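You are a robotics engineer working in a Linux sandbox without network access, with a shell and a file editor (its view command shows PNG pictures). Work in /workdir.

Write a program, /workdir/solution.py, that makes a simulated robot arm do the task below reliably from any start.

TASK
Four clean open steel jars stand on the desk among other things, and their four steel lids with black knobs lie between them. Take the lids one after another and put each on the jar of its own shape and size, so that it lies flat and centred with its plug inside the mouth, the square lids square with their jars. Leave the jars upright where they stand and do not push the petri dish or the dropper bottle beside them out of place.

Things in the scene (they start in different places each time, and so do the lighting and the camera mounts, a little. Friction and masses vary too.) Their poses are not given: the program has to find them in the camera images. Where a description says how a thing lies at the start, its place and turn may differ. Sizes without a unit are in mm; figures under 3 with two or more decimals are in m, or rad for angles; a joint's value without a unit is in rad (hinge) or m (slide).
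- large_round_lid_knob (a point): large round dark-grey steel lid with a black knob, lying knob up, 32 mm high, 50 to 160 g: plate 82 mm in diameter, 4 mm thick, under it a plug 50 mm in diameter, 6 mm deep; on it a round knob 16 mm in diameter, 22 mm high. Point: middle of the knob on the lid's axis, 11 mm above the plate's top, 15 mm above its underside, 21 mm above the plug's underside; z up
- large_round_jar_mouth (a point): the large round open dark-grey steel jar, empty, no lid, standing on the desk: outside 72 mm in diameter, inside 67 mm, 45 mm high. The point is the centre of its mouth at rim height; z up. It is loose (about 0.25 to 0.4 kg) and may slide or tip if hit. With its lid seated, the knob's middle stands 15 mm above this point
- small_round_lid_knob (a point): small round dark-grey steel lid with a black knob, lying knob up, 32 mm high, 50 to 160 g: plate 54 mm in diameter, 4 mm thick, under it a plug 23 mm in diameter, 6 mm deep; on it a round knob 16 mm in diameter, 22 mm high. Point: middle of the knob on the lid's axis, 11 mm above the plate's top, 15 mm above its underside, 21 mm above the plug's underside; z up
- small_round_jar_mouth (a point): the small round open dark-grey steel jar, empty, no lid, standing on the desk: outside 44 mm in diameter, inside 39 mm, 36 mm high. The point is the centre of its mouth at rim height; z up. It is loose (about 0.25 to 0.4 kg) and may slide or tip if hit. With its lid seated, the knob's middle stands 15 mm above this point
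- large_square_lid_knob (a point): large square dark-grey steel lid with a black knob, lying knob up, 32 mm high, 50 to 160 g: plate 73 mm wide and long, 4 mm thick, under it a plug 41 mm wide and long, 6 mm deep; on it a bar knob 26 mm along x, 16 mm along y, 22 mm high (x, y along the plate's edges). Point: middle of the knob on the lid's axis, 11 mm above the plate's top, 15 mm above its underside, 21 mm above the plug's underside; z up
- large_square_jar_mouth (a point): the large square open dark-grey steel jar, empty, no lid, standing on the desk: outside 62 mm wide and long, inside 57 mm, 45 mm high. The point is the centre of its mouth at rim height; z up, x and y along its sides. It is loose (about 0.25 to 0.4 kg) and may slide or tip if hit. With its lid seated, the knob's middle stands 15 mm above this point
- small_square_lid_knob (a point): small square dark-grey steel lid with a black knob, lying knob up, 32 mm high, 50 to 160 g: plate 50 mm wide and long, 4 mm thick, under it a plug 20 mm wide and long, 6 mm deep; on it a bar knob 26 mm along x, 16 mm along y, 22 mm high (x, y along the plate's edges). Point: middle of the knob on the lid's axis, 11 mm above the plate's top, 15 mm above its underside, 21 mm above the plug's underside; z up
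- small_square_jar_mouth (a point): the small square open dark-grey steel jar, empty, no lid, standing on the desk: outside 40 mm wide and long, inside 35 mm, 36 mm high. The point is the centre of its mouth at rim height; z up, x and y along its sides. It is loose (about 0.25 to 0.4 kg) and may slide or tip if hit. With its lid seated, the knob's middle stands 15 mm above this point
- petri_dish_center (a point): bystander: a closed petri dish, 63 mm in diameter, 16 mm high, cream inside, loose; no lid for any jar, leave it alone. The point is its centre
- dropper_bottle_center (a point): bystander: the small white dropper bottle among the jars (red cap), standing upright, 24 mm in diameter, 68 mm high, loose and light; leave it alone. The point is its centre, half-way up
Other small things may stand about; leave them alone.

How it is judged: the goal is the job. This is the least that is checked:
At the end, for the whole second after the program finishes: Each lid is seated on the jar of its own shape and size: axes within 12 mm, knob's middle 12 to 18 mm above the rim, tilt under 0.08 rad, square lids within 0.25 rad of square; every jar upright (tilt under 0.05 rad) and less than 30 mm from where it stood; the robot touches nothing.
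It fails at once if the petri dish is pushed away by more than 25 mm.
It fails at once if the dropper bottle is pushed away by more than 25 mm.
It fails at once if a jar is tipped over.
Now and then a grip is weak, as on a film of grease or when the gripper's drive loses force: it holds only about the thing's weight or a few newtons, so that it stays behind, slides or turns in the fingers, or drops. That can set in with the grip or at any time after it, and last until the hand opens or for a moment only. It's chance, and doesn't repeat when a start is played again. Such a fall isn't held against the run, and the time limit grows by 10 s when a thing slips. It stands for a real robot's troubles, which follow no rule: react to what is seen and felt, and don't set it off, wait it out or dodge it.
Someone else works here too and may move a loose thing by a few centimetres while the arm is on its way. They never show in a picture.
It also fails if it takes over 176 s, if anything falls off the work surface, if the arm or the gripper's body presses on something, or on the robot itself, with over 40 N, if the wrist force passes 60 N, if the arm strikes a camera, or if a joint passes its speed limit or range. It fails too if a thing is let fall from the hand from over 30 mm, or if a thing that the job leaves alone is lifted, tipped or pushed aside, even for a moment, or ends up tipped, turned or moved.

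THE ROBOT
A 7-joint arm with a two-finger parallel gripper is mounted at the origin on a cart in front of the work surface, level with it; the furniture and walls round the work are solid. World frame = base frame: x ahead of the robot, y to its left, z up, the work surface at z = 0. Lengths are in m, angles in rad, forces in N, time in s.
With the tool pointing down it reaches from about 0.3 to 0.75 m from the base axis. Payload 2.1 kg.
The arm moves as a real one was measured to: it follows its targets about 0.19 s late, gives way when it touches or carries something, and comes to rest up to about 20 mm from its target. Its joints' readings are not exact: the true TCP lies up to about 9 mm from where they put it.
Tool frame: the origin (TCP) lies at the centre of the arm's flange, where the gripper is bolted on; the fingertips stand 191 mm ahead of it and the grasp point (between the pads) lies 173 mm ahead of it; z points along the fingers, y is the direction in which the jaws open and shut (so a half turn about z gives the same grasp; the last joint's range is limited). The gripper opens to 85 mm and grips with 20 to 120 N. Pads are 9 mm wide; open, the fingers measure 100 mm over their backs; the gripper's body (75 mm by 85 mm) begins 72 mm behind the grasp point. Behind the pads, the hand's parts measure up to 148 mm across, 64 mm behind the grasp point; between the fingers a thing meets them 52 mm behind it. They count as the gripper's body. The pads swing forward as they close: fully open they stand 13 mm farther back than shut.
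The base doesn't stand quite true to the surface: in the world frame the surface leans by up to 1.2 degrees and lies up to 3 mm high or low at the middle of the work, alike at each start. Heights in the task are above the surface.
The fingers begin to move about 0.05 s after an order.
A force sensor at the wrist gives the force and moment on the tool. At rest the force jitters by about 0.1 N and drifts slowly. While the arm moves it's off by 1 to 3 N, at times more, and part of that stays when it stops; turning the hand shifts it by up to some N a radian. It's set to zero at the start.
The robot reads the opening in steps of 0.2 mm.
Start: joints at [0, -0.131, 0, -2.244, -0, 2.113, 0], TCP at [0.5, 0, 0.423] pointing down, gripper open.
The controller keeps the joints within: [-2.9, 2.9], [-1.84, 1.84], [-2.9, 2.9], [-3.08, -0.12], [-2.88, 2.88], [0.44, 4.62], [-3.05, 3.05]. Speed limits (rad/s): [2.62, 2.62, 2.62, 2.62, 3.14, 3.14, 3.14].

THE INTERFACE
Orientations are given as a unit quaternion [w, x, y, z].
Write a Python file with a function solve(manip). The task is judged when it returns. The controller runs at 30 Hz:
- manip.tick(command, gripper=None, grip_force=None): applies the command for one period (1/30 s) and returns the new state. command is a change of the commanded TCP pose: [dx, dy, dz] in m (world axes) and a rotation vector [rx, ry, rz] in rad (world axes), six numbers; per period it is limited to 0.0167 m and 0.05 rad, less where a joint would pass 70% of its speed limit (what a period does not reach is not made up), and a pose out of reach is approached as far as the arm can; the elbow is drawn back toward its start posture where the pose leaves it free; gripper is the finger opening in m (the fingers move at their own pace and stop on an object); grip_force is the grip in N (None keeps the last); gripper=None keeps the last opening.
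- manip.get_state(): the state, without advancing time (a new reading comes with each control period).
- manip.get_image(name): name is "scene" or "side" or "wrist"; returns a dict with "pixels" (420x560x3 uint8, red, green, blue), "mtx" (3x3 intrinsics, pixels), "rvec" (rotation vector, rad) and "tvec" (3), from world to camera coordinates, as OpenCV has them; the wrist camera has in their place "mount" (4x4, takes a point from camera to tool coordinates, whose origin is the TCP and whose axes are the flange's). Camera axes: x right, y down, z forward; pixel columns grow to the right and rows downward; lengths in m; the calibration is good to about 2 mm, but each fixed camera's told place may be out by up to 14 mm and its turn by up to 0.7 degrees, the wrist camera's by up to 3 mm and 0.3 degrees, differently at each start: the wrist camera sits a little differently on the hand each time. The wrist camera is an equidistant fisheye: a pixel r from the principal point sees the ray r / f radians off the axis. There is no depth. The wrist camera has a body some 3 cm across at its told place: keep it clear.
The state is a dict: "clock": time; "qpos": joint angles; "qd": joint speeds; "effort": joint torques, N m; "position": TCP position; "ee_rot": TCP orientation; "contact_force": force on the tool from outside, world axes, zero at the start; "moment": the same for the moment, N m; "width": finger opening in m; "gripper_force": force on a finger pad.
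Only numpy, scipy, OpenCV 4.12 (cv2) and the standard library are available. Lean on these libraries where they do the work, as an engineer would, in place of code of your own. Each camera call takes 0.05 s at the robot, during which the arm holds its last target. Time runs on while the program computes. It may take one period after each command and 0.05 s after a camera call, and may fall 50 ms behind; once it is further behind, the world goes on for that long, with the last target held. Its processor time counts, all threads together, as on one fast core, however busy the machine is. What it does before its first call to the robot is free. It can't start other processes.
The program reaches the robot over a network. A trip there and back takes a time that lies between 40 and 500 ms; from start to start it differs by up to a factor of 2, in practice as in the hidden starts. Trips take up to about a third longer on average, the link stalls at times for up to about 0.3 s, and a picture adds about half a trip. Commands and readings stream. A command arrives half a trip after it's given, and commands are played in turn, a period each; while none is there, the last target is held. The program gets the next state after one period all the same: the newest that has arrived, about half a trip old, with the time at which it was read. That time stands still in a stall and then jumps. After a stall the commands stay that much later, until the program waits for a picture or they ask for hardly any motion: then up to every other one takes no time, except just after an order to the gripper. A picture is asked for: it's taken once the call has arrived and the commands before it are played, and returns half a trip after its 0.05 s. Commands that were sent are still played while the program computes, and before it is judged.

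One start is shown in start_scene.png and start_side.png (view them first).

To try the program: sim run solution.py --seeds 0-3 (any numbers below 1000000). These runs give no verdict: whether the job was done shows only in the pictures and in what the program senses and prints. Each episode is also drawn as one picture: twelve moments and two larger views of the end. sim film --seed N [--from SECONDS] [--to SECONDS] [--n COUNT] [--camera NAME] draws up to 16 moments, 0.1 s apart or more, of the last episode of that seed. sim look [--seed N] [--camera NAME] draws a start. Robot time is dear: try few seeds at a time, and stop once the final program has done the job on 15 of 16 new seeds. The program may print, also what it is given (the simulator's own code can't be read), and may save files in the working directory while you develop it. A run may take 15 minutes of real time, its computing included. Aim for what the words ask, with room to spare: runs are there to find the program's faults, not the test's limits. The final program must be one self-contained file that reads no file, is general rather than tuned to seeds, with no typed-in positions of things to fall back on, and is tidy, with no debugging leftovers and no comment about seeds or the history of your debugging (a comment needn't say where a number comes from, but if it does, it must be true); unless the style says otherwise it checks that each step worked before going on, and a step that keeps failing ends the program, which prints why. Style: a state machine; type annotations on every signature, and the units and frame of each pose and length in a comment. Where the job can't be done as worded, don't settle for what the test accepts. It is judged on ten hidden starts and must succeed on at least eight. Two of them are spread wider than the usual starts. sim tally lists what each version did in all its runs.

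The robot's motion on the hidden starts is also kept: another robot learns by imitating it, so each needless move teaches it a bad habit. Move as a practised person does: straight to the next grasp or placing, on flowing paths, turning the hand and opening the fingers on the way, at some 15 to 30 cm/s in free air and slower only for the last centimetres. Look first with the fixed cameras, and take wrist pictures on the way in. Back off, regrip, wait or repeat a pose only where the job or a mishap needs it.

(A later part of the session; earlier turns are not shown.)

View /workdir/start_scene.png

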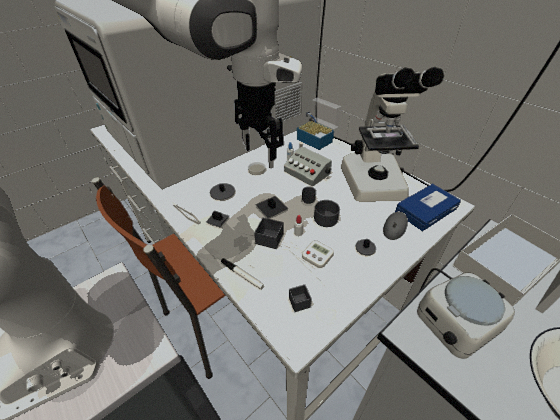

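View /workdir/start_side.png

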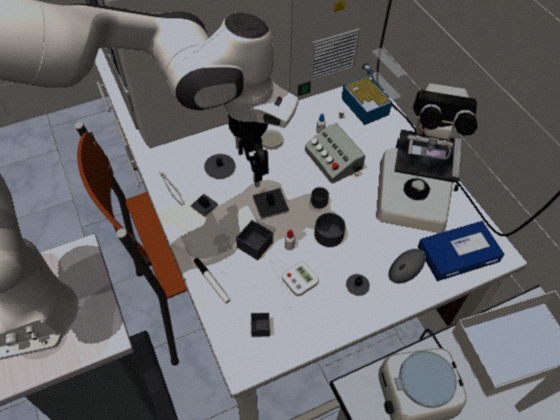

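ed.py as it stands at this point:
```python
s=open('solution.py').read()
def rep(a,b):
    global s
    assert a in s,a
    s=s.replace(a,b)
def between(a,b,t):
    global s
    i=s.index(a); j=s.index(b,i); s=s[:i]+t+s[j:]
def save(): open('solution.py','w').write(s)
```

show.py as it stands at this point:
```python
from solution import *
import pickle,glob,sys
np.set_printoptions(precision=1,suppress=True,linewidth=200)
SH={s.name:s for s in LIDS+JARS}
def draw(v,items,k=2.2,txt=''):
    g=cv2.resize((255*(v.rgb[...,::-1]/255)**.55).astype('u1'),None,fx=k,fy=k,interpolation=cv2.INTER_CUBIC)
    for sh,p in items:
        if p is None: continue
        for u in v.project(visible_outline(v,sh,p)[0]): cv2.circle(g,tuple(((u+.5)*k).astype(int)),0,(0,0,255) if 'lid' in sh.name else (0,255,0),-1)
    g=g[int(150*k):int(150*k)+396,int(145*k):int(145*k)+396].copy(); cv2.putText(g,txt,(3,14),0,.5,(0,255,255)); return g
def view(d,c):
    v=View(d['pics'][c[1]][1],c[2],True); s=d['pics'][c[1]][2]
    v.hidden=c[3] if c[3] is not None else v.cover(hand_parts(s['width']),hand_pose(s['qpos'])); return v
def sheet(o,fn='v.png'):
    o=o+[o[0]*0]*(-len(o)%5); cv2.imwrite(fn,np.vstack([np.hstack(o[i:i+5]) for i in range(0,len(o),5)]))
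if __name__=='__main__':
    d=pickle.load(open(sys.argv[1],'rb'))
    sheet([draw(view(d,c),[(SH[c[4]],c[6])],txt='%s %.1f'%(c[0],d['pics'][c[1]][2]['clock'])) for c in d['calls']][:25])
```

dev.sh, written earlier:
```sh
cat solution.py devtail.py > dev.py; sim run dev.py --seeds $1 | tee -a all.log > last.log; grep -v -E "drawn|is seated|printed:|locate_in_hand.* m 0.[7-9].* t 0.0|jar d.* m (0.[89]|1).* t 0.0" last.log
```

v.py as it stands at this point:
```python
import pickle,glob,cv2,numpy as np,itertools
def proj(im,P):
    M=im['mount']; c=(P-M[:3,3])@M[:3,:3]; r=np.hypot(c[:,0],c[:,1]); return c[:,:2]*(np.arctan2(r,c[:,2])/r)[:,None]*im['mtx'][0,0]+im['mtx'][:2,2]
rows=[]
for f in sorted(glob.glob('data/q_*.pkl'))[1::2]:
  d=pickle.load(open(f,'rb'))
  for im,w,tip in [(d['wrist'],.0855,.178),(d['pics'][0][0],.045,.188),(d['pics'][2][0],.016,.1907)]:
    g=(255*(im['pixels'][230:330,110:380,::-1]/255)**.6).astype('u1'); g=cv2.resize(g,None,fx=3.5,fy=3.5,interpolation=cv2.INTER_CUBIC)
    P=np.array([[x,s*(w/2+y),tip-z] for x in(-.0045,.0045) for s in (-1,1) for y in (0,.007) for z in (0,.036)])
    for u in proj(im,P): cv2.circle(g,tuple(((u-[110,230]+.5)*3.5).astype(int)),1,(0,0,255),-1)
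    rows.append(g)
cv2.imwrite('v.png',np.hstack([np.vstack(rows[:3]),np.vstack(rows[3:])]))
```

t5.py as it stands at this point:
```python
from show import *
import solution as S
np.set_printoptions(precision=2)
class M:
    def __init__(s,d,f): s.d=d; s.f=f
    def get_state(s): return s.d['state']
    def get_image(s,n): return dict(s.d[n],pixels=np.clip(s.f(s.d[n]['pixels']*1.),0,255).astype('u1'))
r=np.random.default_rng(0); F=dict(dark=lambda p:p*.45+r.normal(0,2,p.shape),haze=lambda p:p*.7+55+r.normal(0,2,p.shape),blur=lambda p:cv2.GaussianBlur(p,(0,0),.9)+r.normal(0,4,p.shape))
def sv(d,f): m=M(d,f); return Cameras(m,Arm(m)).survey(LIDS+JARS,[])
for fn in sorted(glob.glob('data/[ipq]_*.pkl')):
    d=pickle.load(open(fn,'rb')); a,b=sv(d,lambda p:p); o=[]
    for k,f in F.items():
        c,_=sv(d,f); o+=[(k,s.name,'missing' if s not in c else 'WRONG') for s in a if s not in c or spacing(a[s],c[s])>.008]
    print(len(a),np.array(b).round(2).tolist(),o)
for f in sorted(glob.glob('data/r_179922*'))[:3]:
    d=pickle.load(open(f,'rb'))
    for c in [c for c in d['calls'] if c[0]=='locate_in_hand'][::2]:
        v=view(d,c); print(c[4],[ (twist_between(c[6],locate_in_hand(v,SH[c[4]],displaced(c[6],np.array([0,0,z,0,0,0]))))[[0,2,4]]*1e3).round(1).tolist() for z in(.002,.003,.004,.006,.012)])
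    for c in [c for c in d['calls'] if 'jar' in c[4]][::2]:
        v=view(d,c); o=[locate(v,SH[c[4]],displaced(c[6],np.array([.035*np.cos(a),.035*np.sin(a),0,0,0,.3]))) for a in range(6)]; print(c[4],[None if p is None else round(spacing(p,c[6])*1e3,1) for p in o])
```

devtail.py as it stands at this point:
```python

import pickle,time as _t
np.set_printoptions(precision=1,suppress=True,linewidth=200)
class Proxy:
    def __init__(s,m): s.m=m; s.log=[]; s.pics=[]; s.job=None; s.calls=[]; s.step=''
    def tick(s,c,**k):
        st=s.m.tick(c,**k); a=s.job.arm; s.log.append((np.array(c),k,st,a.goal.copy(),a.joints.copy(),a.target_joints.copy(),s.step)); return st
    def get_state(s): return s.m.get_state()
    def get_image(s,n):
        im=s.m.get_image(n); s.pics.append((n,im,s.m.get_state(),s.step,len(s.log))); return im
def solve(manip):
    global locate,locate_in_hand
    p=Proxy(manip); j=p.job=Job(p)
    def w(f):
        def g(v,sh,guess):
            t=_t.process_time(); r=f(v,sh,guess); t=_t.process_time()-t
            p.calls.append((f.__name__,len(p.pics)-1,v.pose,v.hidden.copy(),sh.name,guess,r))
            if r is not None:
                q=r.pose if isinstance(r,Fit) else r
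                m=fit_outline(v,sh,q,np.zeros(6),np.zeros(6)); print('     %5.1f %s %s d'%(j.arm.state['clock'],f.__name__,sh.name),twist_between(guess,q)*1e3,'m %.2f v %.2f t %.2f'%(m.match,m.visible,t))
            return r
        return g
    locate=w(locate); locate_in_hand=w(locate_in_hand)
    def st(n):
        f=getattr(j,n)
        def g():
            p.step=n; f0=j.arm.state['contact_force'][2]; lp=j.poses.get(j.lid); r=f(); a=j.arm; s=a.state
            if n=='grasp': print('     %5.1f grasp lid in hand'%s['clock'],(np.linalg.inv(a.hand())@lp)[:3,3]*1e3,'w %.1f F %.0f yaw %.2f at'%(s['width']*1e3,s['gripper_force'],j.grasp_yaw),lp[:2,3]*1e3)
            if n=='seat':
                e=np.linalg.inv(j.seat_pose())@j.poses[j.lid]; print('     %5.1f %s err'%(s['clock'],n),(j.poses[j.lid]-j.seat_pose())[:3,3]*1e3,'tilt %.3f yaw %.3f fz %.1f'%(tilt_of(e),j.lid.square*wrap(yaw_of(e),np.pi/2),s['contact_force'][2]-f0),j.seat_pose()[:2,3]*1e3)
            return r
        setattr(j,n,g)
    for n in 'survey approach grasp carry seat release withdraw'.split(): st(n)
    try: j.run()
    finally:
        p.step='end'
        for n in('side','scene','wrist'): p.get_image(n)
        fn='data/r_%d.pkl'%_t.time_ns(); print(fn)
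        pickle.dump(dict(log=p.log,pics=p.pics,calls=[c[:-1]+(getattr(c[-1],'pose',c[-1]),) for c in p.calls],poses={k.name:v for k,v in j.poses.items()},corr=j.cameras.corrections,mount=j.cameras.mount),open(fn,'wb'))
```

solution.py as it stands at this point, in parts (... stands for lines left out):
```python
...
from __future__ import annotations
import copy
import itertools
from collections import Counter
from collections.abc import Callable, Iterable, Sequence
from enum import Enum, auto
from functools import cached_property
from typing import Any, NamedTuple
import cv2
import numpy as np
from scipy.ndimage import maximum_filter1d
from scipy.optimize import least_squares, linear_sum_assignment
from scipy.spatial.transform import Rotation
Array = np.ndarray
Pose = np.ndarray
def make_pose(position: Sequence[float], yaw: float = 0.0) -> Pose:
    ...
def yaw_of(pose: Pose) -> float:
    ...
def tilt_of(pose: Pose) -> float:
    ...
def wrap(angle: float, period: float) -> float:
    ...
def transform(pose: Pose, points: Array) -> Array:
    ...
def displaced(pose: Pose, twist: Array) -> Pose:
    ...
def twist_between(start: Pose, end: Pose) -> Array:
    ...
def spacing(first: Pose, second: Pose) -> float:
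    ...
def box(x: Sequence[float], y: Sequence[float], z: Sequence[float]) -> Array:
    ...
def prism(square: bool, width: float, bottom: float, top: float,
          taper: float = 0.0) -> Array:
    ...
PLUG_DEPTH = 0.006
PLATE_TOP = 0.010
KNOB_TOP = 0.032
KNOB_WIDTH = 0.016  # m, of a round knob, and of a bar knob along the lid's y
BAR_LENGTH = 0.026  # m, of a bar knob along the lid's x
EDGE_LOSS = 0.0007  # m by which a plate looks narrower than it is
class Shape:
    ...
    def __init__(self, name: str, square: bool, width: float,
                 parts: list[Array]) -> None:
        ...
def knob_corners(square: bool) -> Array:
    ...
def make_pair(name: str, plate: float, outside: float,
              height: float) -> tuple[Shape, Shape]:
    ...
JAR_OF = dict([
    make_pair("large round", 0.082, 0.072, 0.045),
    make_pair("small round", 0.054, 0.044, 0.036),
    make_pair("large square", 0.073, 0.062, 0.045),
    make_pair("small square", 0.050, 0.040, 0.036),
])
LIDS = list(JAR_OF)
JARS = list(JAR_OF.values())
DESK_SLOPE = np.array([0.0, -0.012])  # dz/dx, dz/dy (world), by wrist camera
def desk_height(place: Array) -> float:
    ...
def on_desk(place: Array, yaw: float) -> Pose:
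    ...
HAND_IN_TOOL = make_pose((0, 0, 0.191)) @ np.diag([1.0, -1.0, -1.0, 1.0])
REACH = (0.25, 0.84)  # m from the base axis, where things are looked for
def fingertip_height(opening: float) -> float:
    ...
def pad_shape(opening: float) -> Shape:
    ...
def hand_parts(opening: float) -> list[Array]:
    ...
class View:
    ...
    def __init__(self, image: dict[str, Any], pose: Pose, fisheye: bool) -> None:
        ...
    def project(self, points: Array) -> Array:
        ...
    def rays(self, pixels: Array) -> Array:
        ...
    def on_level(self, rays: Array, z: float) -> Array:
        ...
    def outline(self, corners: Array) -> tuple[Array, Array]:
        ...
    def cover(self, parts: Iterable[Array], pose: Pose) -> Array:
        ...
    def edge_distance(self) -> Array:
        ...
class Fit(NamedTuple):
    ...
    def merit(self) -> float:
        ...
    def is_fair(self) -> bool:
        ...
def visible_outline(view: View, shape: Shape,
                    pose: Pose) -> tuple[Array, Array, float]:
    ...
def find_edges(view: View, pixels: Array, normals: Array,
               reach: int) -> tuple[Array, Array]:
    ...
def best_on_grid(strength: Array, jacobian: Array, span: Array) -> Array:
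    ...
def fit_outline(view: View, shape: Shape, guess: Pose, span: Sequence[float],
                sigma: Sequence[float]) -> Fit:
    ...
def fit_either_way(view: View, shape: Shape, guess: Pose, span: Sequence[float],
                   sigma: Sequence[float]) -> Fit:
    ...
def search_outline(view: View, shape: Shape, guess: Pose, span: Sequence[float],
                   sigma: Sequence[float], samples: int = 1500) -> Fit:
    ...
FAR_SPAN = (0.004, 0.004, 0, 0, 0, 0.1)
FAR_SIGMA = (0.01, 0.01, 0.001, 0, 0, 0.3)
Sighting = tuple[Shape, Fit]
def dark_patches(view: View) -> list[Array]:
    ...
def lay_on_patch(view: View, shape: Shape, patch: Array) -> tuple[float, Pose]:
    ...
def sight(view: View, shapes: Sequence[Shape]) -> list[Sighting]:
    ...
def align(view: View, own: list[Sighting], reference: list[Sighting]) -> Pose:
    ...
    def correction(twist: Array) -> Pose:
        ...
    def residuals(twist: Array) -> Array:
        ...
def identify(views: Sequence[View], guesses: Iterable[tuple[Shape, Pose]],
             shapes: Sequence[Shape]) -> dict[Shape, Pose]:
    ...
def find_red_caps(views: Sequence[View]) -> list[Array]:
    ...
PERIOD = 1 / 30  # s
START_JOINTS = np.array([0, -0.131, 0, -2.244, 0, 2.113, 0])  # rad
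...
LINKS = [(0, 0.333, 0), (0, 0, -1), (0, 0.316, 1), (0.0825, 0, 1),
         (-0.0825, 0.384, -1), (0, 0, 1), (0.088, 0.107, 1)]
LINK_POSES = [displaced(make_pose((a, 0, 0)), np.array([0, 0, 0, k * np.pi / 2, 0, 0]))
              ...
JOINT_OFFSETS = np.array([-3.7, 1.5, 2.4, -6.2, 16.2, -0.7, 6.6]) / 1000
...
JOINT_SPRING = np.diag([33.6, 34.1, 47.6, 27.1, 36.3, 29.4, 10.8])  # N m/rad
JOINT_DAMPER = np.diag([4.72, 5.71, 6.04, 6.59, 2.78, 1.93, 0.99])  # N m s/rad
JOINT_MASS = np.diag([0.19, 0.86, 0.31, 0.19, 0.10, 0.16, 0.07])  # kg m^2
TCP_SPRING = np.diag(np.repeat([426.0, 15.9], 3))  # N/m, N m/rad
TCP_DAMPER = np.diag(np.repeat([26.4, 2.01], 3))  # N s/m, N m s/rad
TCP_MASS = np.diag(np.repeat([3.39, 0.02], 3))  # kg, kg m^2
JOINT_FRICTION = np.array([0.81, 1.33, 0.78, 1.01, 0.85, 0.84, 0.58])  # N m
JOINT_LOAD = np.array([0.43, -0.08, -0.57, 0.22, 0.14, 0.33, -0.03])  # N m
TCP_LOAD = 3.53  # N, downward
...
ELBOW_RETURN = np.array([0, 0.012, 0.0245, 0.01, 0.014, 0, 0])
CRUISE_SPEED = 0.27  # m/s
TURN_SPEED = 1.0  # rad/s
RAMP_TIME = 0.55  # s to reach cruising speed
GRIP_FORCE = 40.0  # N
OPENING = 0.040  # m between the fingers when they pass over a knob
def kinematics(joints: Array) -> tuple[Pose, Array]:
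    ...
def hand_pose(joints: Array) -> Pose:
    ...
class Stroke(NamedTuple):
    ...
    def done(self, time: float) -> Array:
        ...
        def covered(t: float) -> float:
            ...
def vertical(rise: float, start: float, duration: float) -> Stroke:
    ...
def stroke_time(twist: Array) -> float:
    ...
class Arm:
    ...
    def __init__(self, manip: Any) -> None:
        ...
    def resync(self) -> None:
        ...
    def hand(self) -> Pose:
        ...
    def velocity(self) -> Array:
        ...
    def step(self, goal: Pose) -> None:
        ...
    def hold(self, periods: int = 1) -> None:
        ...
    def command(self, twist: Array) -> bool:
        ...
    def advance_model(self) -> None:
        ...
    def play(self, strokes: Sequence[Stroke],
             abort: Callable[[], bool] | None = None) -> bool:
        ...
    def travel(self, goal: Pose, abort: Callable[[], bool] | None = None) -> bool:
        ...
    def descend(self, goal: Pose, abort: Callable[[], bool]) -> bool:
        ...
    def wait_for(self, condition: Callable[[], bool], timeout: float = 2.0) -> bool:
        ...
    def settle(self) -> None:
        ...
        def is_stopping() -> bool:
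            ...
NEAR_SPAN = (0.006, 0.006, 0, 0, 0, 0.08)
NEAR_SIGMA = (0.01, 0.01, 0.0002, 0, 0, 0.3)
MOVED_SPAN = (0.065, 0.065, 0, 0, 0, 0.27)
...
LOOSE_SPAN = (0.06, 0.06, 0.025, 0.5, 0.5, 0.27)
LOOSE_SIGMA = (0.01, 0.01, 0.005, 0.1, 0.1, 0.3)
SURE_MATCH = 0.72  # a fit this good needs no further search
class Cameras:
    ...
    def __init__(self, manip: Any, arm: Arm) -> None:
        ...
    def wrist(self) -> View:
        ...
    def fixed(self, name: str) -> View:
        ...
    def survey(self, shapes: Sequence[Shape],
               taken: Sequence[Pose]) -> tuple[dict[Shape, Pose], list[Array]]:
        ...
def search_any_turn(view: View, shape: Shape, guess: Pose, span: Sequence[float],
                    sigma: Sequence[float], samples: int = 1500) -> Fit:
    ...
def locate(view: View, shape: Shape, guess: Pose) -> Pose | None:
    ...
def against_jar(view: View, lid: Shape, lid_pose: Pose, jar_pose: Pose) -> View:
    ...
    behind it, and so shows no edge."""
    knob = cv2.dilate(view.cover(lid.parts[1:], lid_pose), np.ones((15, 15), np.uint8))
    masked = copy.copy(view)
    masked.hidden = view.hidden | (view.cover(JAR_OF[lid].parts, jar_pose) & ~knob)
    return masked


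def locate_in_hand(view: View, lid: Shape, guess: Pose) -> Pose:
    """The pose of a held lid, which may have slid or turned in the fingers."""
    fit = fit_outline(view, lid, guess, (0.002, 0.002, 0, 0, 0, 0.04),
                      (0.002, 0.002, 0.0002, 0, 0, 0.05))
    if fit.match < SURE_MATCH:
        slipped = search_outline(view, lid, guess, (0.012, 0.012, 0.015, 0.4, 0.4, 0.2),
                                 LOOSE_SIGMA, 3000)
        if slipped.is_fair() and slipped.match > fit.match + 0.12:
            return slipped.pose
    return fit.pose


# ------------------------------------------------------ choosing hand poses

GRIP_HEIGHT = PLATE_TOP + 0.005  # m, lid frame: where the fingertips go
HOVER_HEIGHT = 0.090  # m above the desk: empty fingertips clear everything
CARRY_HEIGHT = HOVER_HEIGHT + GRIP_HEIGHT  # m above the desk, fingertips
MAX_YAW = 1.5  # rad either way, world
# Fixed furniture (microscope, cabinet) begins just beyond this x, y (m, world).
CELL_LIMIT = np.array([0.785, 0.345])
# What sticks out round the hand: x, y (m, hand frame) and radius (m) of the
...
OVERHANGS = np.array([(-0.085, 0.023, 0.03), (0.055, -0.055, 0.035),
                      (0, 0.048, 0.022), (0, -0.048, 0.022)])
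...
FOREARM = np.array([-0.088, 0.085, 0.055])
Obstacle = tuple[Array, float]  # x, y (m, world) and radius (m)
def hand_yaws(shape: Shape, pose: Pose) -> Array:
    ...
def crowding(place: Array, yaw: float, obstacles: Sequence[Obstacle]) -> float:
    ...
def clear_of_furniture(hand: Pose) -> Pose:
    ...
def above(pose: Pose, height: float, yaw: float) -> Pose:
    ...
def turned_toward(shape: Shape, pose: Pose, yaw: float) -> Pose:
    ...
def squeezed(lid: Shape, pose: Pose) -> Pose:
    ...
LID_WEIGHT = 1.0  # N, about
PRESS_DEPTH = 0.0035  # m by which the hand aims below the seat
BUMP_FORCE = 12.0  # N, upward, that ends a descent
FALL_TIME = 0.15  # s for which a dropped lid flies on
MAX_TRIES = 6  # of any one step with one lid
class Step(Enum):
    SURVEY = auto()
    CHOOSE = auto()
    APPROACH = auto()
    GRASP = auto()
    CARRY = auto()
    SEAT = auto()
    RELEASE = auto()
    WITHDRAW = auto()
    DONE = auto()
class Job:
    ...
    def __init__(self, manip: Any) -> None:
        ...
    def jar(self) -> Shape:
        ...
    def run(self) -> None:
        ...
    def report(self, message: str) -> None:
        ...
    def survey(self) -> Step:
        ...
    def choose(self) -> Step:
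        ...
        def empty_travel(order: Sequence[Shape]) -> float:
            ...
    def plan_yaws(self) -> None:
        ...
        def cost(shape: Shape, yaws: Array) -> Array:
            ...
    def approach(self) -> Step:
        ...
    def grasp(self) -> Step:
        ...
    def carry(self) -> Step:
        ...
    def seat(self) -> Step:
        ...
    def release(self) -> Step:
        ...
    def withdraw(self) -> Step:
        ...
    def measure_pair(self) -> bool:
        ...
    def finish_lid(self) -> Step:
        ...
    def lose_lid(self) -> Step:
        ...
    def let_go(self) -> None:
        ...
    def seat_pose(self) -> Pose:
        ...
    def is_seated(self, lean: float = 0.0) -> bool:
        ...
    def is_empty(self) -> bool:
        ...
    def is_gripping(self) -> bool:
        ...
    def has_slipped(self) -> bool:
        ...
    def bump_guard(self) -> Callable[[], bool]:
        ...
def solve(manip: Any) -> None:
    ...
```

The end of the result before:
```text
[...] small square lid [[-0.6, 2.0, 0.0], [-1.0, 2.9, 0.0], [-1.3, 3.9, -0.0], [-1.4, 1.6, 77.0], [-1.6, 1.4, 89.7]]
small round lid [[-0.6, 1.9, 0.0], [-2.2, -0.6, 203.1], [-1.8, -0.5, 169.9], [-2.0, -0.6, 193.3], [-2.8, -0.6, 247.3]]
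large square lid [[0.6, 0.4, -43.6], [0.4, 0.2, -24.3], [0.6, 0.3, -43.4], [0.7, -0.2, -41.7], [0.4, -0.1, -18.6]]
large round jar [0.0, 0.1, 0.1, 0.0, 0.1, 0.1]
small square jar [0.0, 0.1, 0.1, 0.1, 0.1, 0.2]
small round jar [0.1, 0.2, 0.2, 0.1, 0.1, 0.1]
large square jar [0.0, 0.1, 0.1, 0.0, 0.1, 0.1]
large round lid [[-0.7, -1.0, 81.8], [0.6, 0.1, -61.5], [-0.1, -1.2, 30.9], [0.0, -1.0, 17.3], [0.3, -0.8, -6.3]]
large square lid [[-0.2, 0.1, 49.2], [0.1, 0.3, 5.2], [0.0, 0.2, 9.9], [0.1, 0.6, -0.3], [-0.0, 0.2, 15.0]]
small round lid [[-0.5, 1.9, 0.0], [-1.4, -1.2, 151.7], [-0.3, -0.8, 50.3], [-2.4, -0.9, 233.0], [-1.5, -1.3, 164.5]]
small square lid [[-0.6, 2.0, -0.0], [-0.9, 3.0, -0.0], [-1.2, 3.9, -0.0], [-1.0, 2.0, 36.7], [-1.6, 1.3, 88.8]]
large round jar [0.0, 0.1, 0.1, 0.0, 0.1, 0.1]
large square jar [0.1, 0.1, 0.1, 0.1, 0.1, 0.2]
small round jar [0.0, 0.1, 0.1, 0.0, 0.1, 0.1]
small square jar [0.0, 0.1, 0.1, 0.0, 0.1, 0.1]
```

```bash
cd /workdir; python3 - <<'E'
from ed import *
between("def locate_in_hand","\n\n# ------",'''def locate_in_hand(view: View, lid: Shape, guess: Pose) -> Pose:
    """The pose of a held lid: as gripped, else slid down, else also tilted.
    Height and tilt show only weakly, so the simpler account is preferred."""
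    fit = fit_outline(view, lid, guess, (0.002, 0.002, 0, 0, 0, 0.04),
                      (0.002, 0.002, 0.0002, 0, 0, 0.05))
    slid = fit_outline(view, lid, guess @ make_pose((0, 0, -0.006)),
                       (0.002, 0.001, 0.010, 0, 0, 0), (0.002, 0.002, 0.01, 0, 0, 0.05))
    if slid.match > fit.match + 0.05:
        fit = slid
    if not fit.is_fair():
        tilted = search_outline(view, lid, guess, (0.012, 0.012, 0.015, 0.4, 0.4, 0.2),
                                LOOSE_SIGMA, 3000)
        if tilted.match > SURE_MATCH:
            fit = tilted
    return fit.pose if fit.is_fair() else guess
''')
save()
t=open('t5.py').read(); a=t.index("for fn in"); b=t.index("for f in sorted"); c=t.index("    for c in [c for c in d['calls'] if 'jar'")
open('t6.py','w').write((t[:a]+t[b:c]).replace("[:3]:","[:8]:").replace("(.002,","(0,.002,").replace("[[0,2,4]]","[[0,2]]"))
t=open('devtail.py').read()
t=t.replace("        st=s.m.tick(c,**k)","""        j=s.job
        if DROP and s.step=='carry' and j.lid not in s.dropped and s.open==0:
            if s.at is None: s.at=np.random.default_rng().uniform(.02,.9)*spacing(j.arm.goal,j.poses[j.jar])
            if spacing(j.arm.goal,j.poses[j.jar])<s.at: s.dropped.append(j.lid); s.open=8; s.at=None
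        if s.open: s.open-=1; k['gripper']=.03
        st=s.m.tick(c,**k)""").replace("s.step=''","s.step=''; s.dropped=[]; s.open=0; s.at=None").replace("class Proxy","DROP=0\nclass Proxy")
open('devtail.py','w').write(t)
E
OMP_NUM_THREADS=1 python3 t6.py; sed 's/> dev.py/| sed s,DROP=0,DROP=1, > dev.py/' dev.sh > drop.sh; sh drop.sh 9-12 | grep -v -E "grasp lid|lid d.*m 0.[89].* t 0.0"
```

```text
seed 9: ran (74.34 s, 3.11 s of it while the program computed)
  peaks (forces smoothed over 0.04 s; joint_speed as a share of its limit): {'wrist_N': 7.44, 'joint_speed': 0.33}
       9.1 s  the large square lid slipped out of the fingers
          10.8 locate large square lid d [  57.8   14.1  -89.7   -8.6   15.1 1930. ] m 0.67 v 0.43 t 1.80
      10.8 s  the large square lid lies elsewhere now
          17.1 locate_in_hand large square lid d [ 0.7  0.  -0.   0.  -0.   0. ] m 0.62 v 0.42 t 0.01
          19.0 locate_in_hand large square lid d [ 0.  -0.  -0.   0.  -0.   0.7] m 0.61 v 0.40 t 0.02
          19.0 seat err [ 1.2 -0.5 -0.4] tilt 0.004 yaw 0.007 fz 1.8 [460.4 -25.4]
          21.8 locate small square lid d [ -42.3    6.3    0.    -1.4   12.8 1271.3] m 0.88 v 1.00 t 0.36
      21.8 s  the small square lid lies elsewhere now
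      27.6 s  the small square lid slipped out of the fingers
          29.3 locate small square lid d [  51.6   46.4  -92.    -8.6   12.2 1383.9] m 0.40 v 0.19 t 1.82
      29.3 s  the small square lid lies elsewhere now
      31.8 s  the fingers missed the knob of the small square lid
      33.6 s  the small square lid is not under the hand
      35.8 s  the survey does not show: small square lid
      37.5 s  the small square lid is not under the hand
      42.4 s  the survey does not show: small square lid
      49.9 s  the small round lid slipped out of the fingers
          52.9 locate small round lid d [  26.8   64.1  -75.  -127.8 -138.4   -4.6] m 0.72 v 1.00 t 0.41
      52.9 s  the small round lid lies elsewhere now
          58.0 locate_in_hand small round lid d [ 1.2 -1.3  0.   0.   0.   0. ] m 0.69 v 0.31 t 0.02
          59.9 locate small round jar d [-0.1 -0.8 -0.   0.   0.   0. ] m 0.76 v 0.32 t 0.01
      59.9 s  the small round lid did not go into the mouth
          59.9 seat err [ 3.  -0.9  4.4] tilt 0.011 yaw 0.000 fz 3.3 [ 535.7 -267.2]
          61.8 locate_in_hand small round lid d [ 0.1 -0.   0.   0.   0.   0. ] m 0.68 v 0.30 t 0.01
          63.7 locate_in_hand small round lid d [-0.1  0.   0.   0.   0.   0. ] m 0.69 v 0.27 t 0.02
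          63.7 locate small round jar d [0.5 0.  0.  0.  0.  0. ] m 0.73 v 0.32 t 0.00
      63.7 s  the small round lid did not go into the mouth
          63.7 seat err [ 2.1 -1.8  4.4] tilt 0.011 yaw 0.000 fz 3.5 [ 535.9 -267.1]
          65.4 locate_in_hand small round lid d [ 0.1 -0.   0.   0.   0.   0. ] m 0.68 v 0.30 t 0.02
          67.4 locate small round jar d [ 0.  -0.5  0.   0.   0.   0. ] m 0.76 v 0.32 t 0.01
      67.4 s  the small round lid did not go into the mouth
          67.4 seat err [ 2.6 -1.3  4.4] tilt 0.011 yaw 0.000 fz 3.2 [ 535.6 -267.2]
          69.1 locate_in_hand small round lid d [0. 0. 0. 0. 0. 0.] m 0.67 v 0.30 t 0.02
          71.1 locate_in_hand small round lid d [-0.1  0.   0.   0.   0.   0. ] m 0.68 v 0.27 t 0.02
          71.1 locate small round jar d [ 0.2 -0.4  0.   0.   0.   0. ] m 0.74 v 0.32 t 0.01
      71.1 s  the small round lid did not go into the mouth
          71.1 seat err [ 2.4 -1.6  4.5] tilt 0.011 yaw 0.000 fz 3.3 [ 535.8 -267.2]
      71.1 s  giving up after 6 tries at CARRY; not seated: large round lid, small round lid, small square lid
    data/r_1799220986920428251.pkl
seed 10: ran (33.42 s, 2.98 s of it while the program computed)
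  peaks (forces smoothed over 0.04 s; joint_speed as a share of its limit): {'wrist_N': 25.04, 'joint_speed': 0.46}
       8.0 s  the large square lid slipped out of the fingers
           9.4 locate large square lid d [   8.7  -23.6  -87.5   60.1  -28.8 1430.3] m 0.58 v 1.00 t 2.03
       9.4 s  the large square lid lies elsewhere now
      11.3 s  the fingers met something over the large square lid
      12.7 s  the large square lid is not under the hand
      14.4 s  the survey does not show: large square lid
      16.0 s  the large square lid is not under the hand
      19.8 s  the survey does not show: large square lid
      26.2 s  the large round lid slipped out of the fingers
      27.6 s  the large round lid is not under the hand
      30.5 s  the survey does not show: large round lid, large square lid
      30.5 s  giving up after 6 tries at APPROACH; not seated: large round lid, small round lid, large square lid, small square lid
    data/r_1799220842490014854.pkl
seed 11: stopped at 18.40 s: the arm or the gripper's body pressed on something with over 40 N (arm wrist2 on microscope_c4) (18.4 s, 0.88 s of it while the program computed)
  peaks (forces smoothed over 0.04 s; joint_speed as a share of its limit): {'wrist_N': 5.71, 'joint_speed': 0.44}
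       8.7 s  the small round lid slipped out of the fingers
          10.7 locate small round lid d [  12.1  -20.2  -85.6 -586.7  311.4   -7. ] m 0.62 v 0.96 t 0.39
      10.7 s  the small round lid lies elsewhere now
      13.7 s  the small round lid slipped out of the fingers
          16.1 locate small round lid d [ -42.2   11.1  -15.2  346.8  136.3 -168.2] m 0.62 v 1.00 t 0.29
      16.1 s  the small round lid lies elsewhere now
seed 12: ran (58.72 s, 3.11 s of it while the program computed)
  peaks (forces smoothed over 0.04 s; joint_speed as a share of its limit): {'wrist_N': 24.25, 'joint_speed': 0.4}
       8.3 s  the small round lid slipped out of the fingers
          11.2 locate small round lid d [-76.9 -13.7 -94.7  -1.3   4.5   0. ] m 0.88 v 1.00 t 0.12
      11.2 s  the small round lid lies elsewhere now
          15.6 locate small round jar d [ 1.5 -1.4  0.   0.   0.   0. ] m 0.79 v 0.58 t 0.01
          17.5 seat err [ 0.2 -1.5  0.7] tilt 0.005 yaw -0.000 fz 1.7 [669.9 104.6]
          21.2 locate small square lid d [ 3.7  8.8 -0.   0.   0.  -6. ] m 0.83 v 1.00 t 0.38
      25.1 s  the small square lid slipped out of the fingers
      26.9 s  the small square lid is not under the hand
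      29.0 s  the survey does not show: small square lid
      30.8 s  the small square lid is not under the hand
      34.9 s  the survey does not show: small square lid
      37.2 s  the small square lid is not under the hand
      41.6 s  the survey does not show: small square lid
      49.1 s  the large square lid slipped out of the fingers
          52.1 locate large square lid d [  -3.2  -46.5  -89.5   -1.6   21.3 1570.9] m 0.71 v 1.00 t 1.85
      52.1 s  the large square lid lies elsewhere now
      55.6 s  the fingers met something over the large square lid
      55.6 s  giving up after 6 tries at APPROACH; not seated: large round lid, large square lid, small square lid
    data/r_1799220920203868204.pkl
4 run
Traceback (most recent call last):
  File "/workdir/t6.py", line 13, in <module>
    v=view(d,c); print(c[4],[ (twist_between(c[6],locate_in_hand(v,SH[c[4]],displaced(c[6],np.array([0,0,z,0,0,0]))))[[0,2]]*1e3).round(1).tolist() for z in(0,.002,.003,.004,.006,.012)])
                                                                            ~~~~~~~~~^^^^^^^^^^^^^^^^^^^^^^^^^^^^^^
  File "/workdir/solution.py", line 68, in displaced
    result[:3, :3] = cv2.Rodrigues(twist[3:])[0] @ pose[:3, :3]
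                     ~~~~~~~~~~~~~^^^^^^^^^^^
cv2.error: OpenCV(4.12.0) /io/opencv/modules/calib3d/src/calibration_base.cpp:151: error: (-210:Unsupported format or combination of formats) The matrices must have 32f or 64f data type in function 'Rodrigues'
```

```bash
cd /workdir; cat > show2.py <<'E'
from show import *
import re
o=[]
for f in re.findall(r'data/r_\d+.pkl',open('last.log').read()):
    d=pickle.load(open(f,'rb'))
    for c in d['calls']:
        if c[0]=='locate' and 'lid' in c[4] and (c[6] is None or spacing(c[5],c[6])>.008):
            v=view(d,c); g=(255*(v.rgb[...,::-1]/255)**.55).astype('u1').copy()
            if c[6] is not None:
                for u in v.project(visible_outline(v,SH[c[4]],c[6])[0]): cv2.circle(g,tuple(u.round().astype(int)),0,(0,0,255))
            g=g[30:400,50:445].copy(); cv2.putText(g,'%s %s %.1f'%(f[-7:-4],c[4],d['pics'][c[1]][2]['clock']),(3,14),0,.5,(0,0,255)); o.append(g)
sheet(o[:25])
E
python3 show2.py; sed -i 's/np.array(\[0,0,z/np.array([0.,0,z/' t6.py; python3 t6.py
```

View /workdir/v.png

```text
large round lid [[0.2, -1.1], [0.2, -1.1], [0.2, -1.1], [0.2, -1.1], [0.2, -1.0], [0.2, -1.0]]
large square lid [[-0.0, 0.0], [-0.1, 0.3], [-0.1, 0.3], [-0.1, 0.3], [-0.1, 0.4], [-0.1, 0.4]]
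small square lid [[-0.3, 2.0], [-0.3, 2.0], [-0.6, 3.0], [-0.3, 2.0], [-0.3, 2.0], [-0.4, 2.1]]
small round lid [[0.0, -0.0], [0.2, -1.5], [0.2, -1.4], [0.2, -1.4], [0.2, -1.4], [0.2, -1.5]]
large round lid [[0.2, -1.5], [0.2, -1.5], [0.2, -1.5], [0.2, -1.5], [0.3, -1.4], [0.3, -1.4]]
small square lid [[-0.0, 0.1], [-0.6, 2.0], [-1.0, 2.9], [-0.4, 1.3], [-0.5, 1.3], [-0.5, 1.5]]
small round lid [[0.0, -0.0], [0.2, -0.6], [0.2, -0.6], [0.2, -0.5], [0.2, -0.5], [0.2, -0.6]]
large square lid [[0.0, -0.1], [0.3, -0.9], [0.3, -0.9], [0.3, -0.9], [0.3, -0.9], [0.3, -0.9]]
large round lid [[0.0, -0.0], [0.2, -0.9], [0.2, -0.9], [0.2, -0.9], [0.2, -0.9], [0.2, -0.8]]
large square lid [[0.0, -0.1], [0.2, -0.6], [0.2, -0.6], [0.2, -0.6], [0.2, -0.6], [0.2, -0.6]]
small round lid [[0.0, -0.0], [0.3, -1.0], [0.3, -0.8], [0.3, -1.1], [0.3, -1.0], [0.2, -0.8]]
small square lid [[-0.5, 1.6], [-0.6, 2.0], [-0.9, 3.0], [-0.5, 1.6], [-0.5, 1.7], [-0.6, 1.8]]
small round lid [[0.5, -1.7], [0.5, -1.7], [0.5, -1.7], [0.5, -1.7], [0.5, -1.5], [0.5, -1.5]]
small square lid [[0.0, 0.0], [-0.0, 0.4], [-0.0, 0.4], [-0.0, 0.4], [-0.0, 0.4], [-0.1, 0.4]]
large square lid [[-0.0, 0.1], [-0.2, 0.8], [-0.2, 0.8], [-0.2, 0.8], [-0.2, 0.8], [-0.2, 0.8]]
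large round lid [[0.0, -0.0], [0.1, -0.4], [0.1, -0.5], [0.1, -0.4], [0.1, -0.4], [0.1, -0.4]]
small round lid [[0.0, -0.0], [0.2, -0.7], [0.2, -0.7], [0.2, -0.7], [0.2, -0.6], [0.2, -0.6]]
large round lid [[0.0, -0.0], [0.0, -0.2], [0.0, -0.2], [0.0, -0.2], [0.0, -0.2], [0.0, -0.2]]
small square lid [[0.0, 0.1], [-0.5, 2.0], [-0.8, 2.9], [-0.3, 1.5], [-0.3, 1.5], [-0.4, 1.6]]
large square lid [[0.0, -0.1], [0.1, -0.6], [0.1, -0.6], [0.1, -0.6], [0.1, -0.6], [0.1, -0.6]]
small square lid [[0.0, 0.0], [-0.6, 2.0], [-0.9, 3.0], [-0.2, 1.1], [-0.2, 1.0], [-0.3, 1.1]]
small round lid [[0.4, -1.4], [0.4, -1.2], [0.3, -1.1], [0.3, -1.2], [0.3, -1.1], [0.3, -1.1]]
large round lid [[0.0, -0.1], [0.1, -0.8], [0.1, -0.8], [0.1, -0.8], [0.1, -0.8], [0.1, -0.8]]
large square lid [[0.0, -0.0], [0.0, -0.1], [0.0, -0.1], [0.0, -0.0], [0.0, -0.0], [0.0, -0.0]]
large round lid [[0.3, -1.3], [0.3, -1.3], [0.2, -1.3], [0.2, -1.3], [0.2, -1.3], [0.2, -1.3]]
small round lid [[0.0, -0.0], [0.4, -1.3], [0.4, -1.3], [0.4, -1.3], [0.5, -1.3], [0.4, -1.2]]
small square lid [[-0.0, 0.0], [-0.2, 0.6], [-0.2, 0.6], [-0.2, 0.6], [-0.2, 0.6], [-0.2, 0.7]]
large square lid [[-0.0, -0.0], [0.0, -0.0], [0.0, -0.0], [0.0, -0.0], [0.0, 0.0], [0.0, 0.0]]
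small round lid [[0.0, -0.0], [0.2, -0.5], [0.2, -0.5], [0.2, -0.5], [0.1, -0.4], [0.1, -0.3]]
small square lid [[0.0, 0.0], [-0.6, 1.9], [-0.2, 0.8], [-0.2, 0.8], [-0.2, 0.7], [-0.2, 0.8]]
large round lid [[-0.0, 0.0], [-0.0, 0.1], [-0.0, 0.1], [-0.0, 0.1], [-0.0, 0.1], [-0.0, 0.1]]
large square lid [[0.0, -0.0], [0.0, -0.3], [0.0, -0.3], [0.0, -0.3], [0.0, -0.3], [0.0, -0.2]]
```

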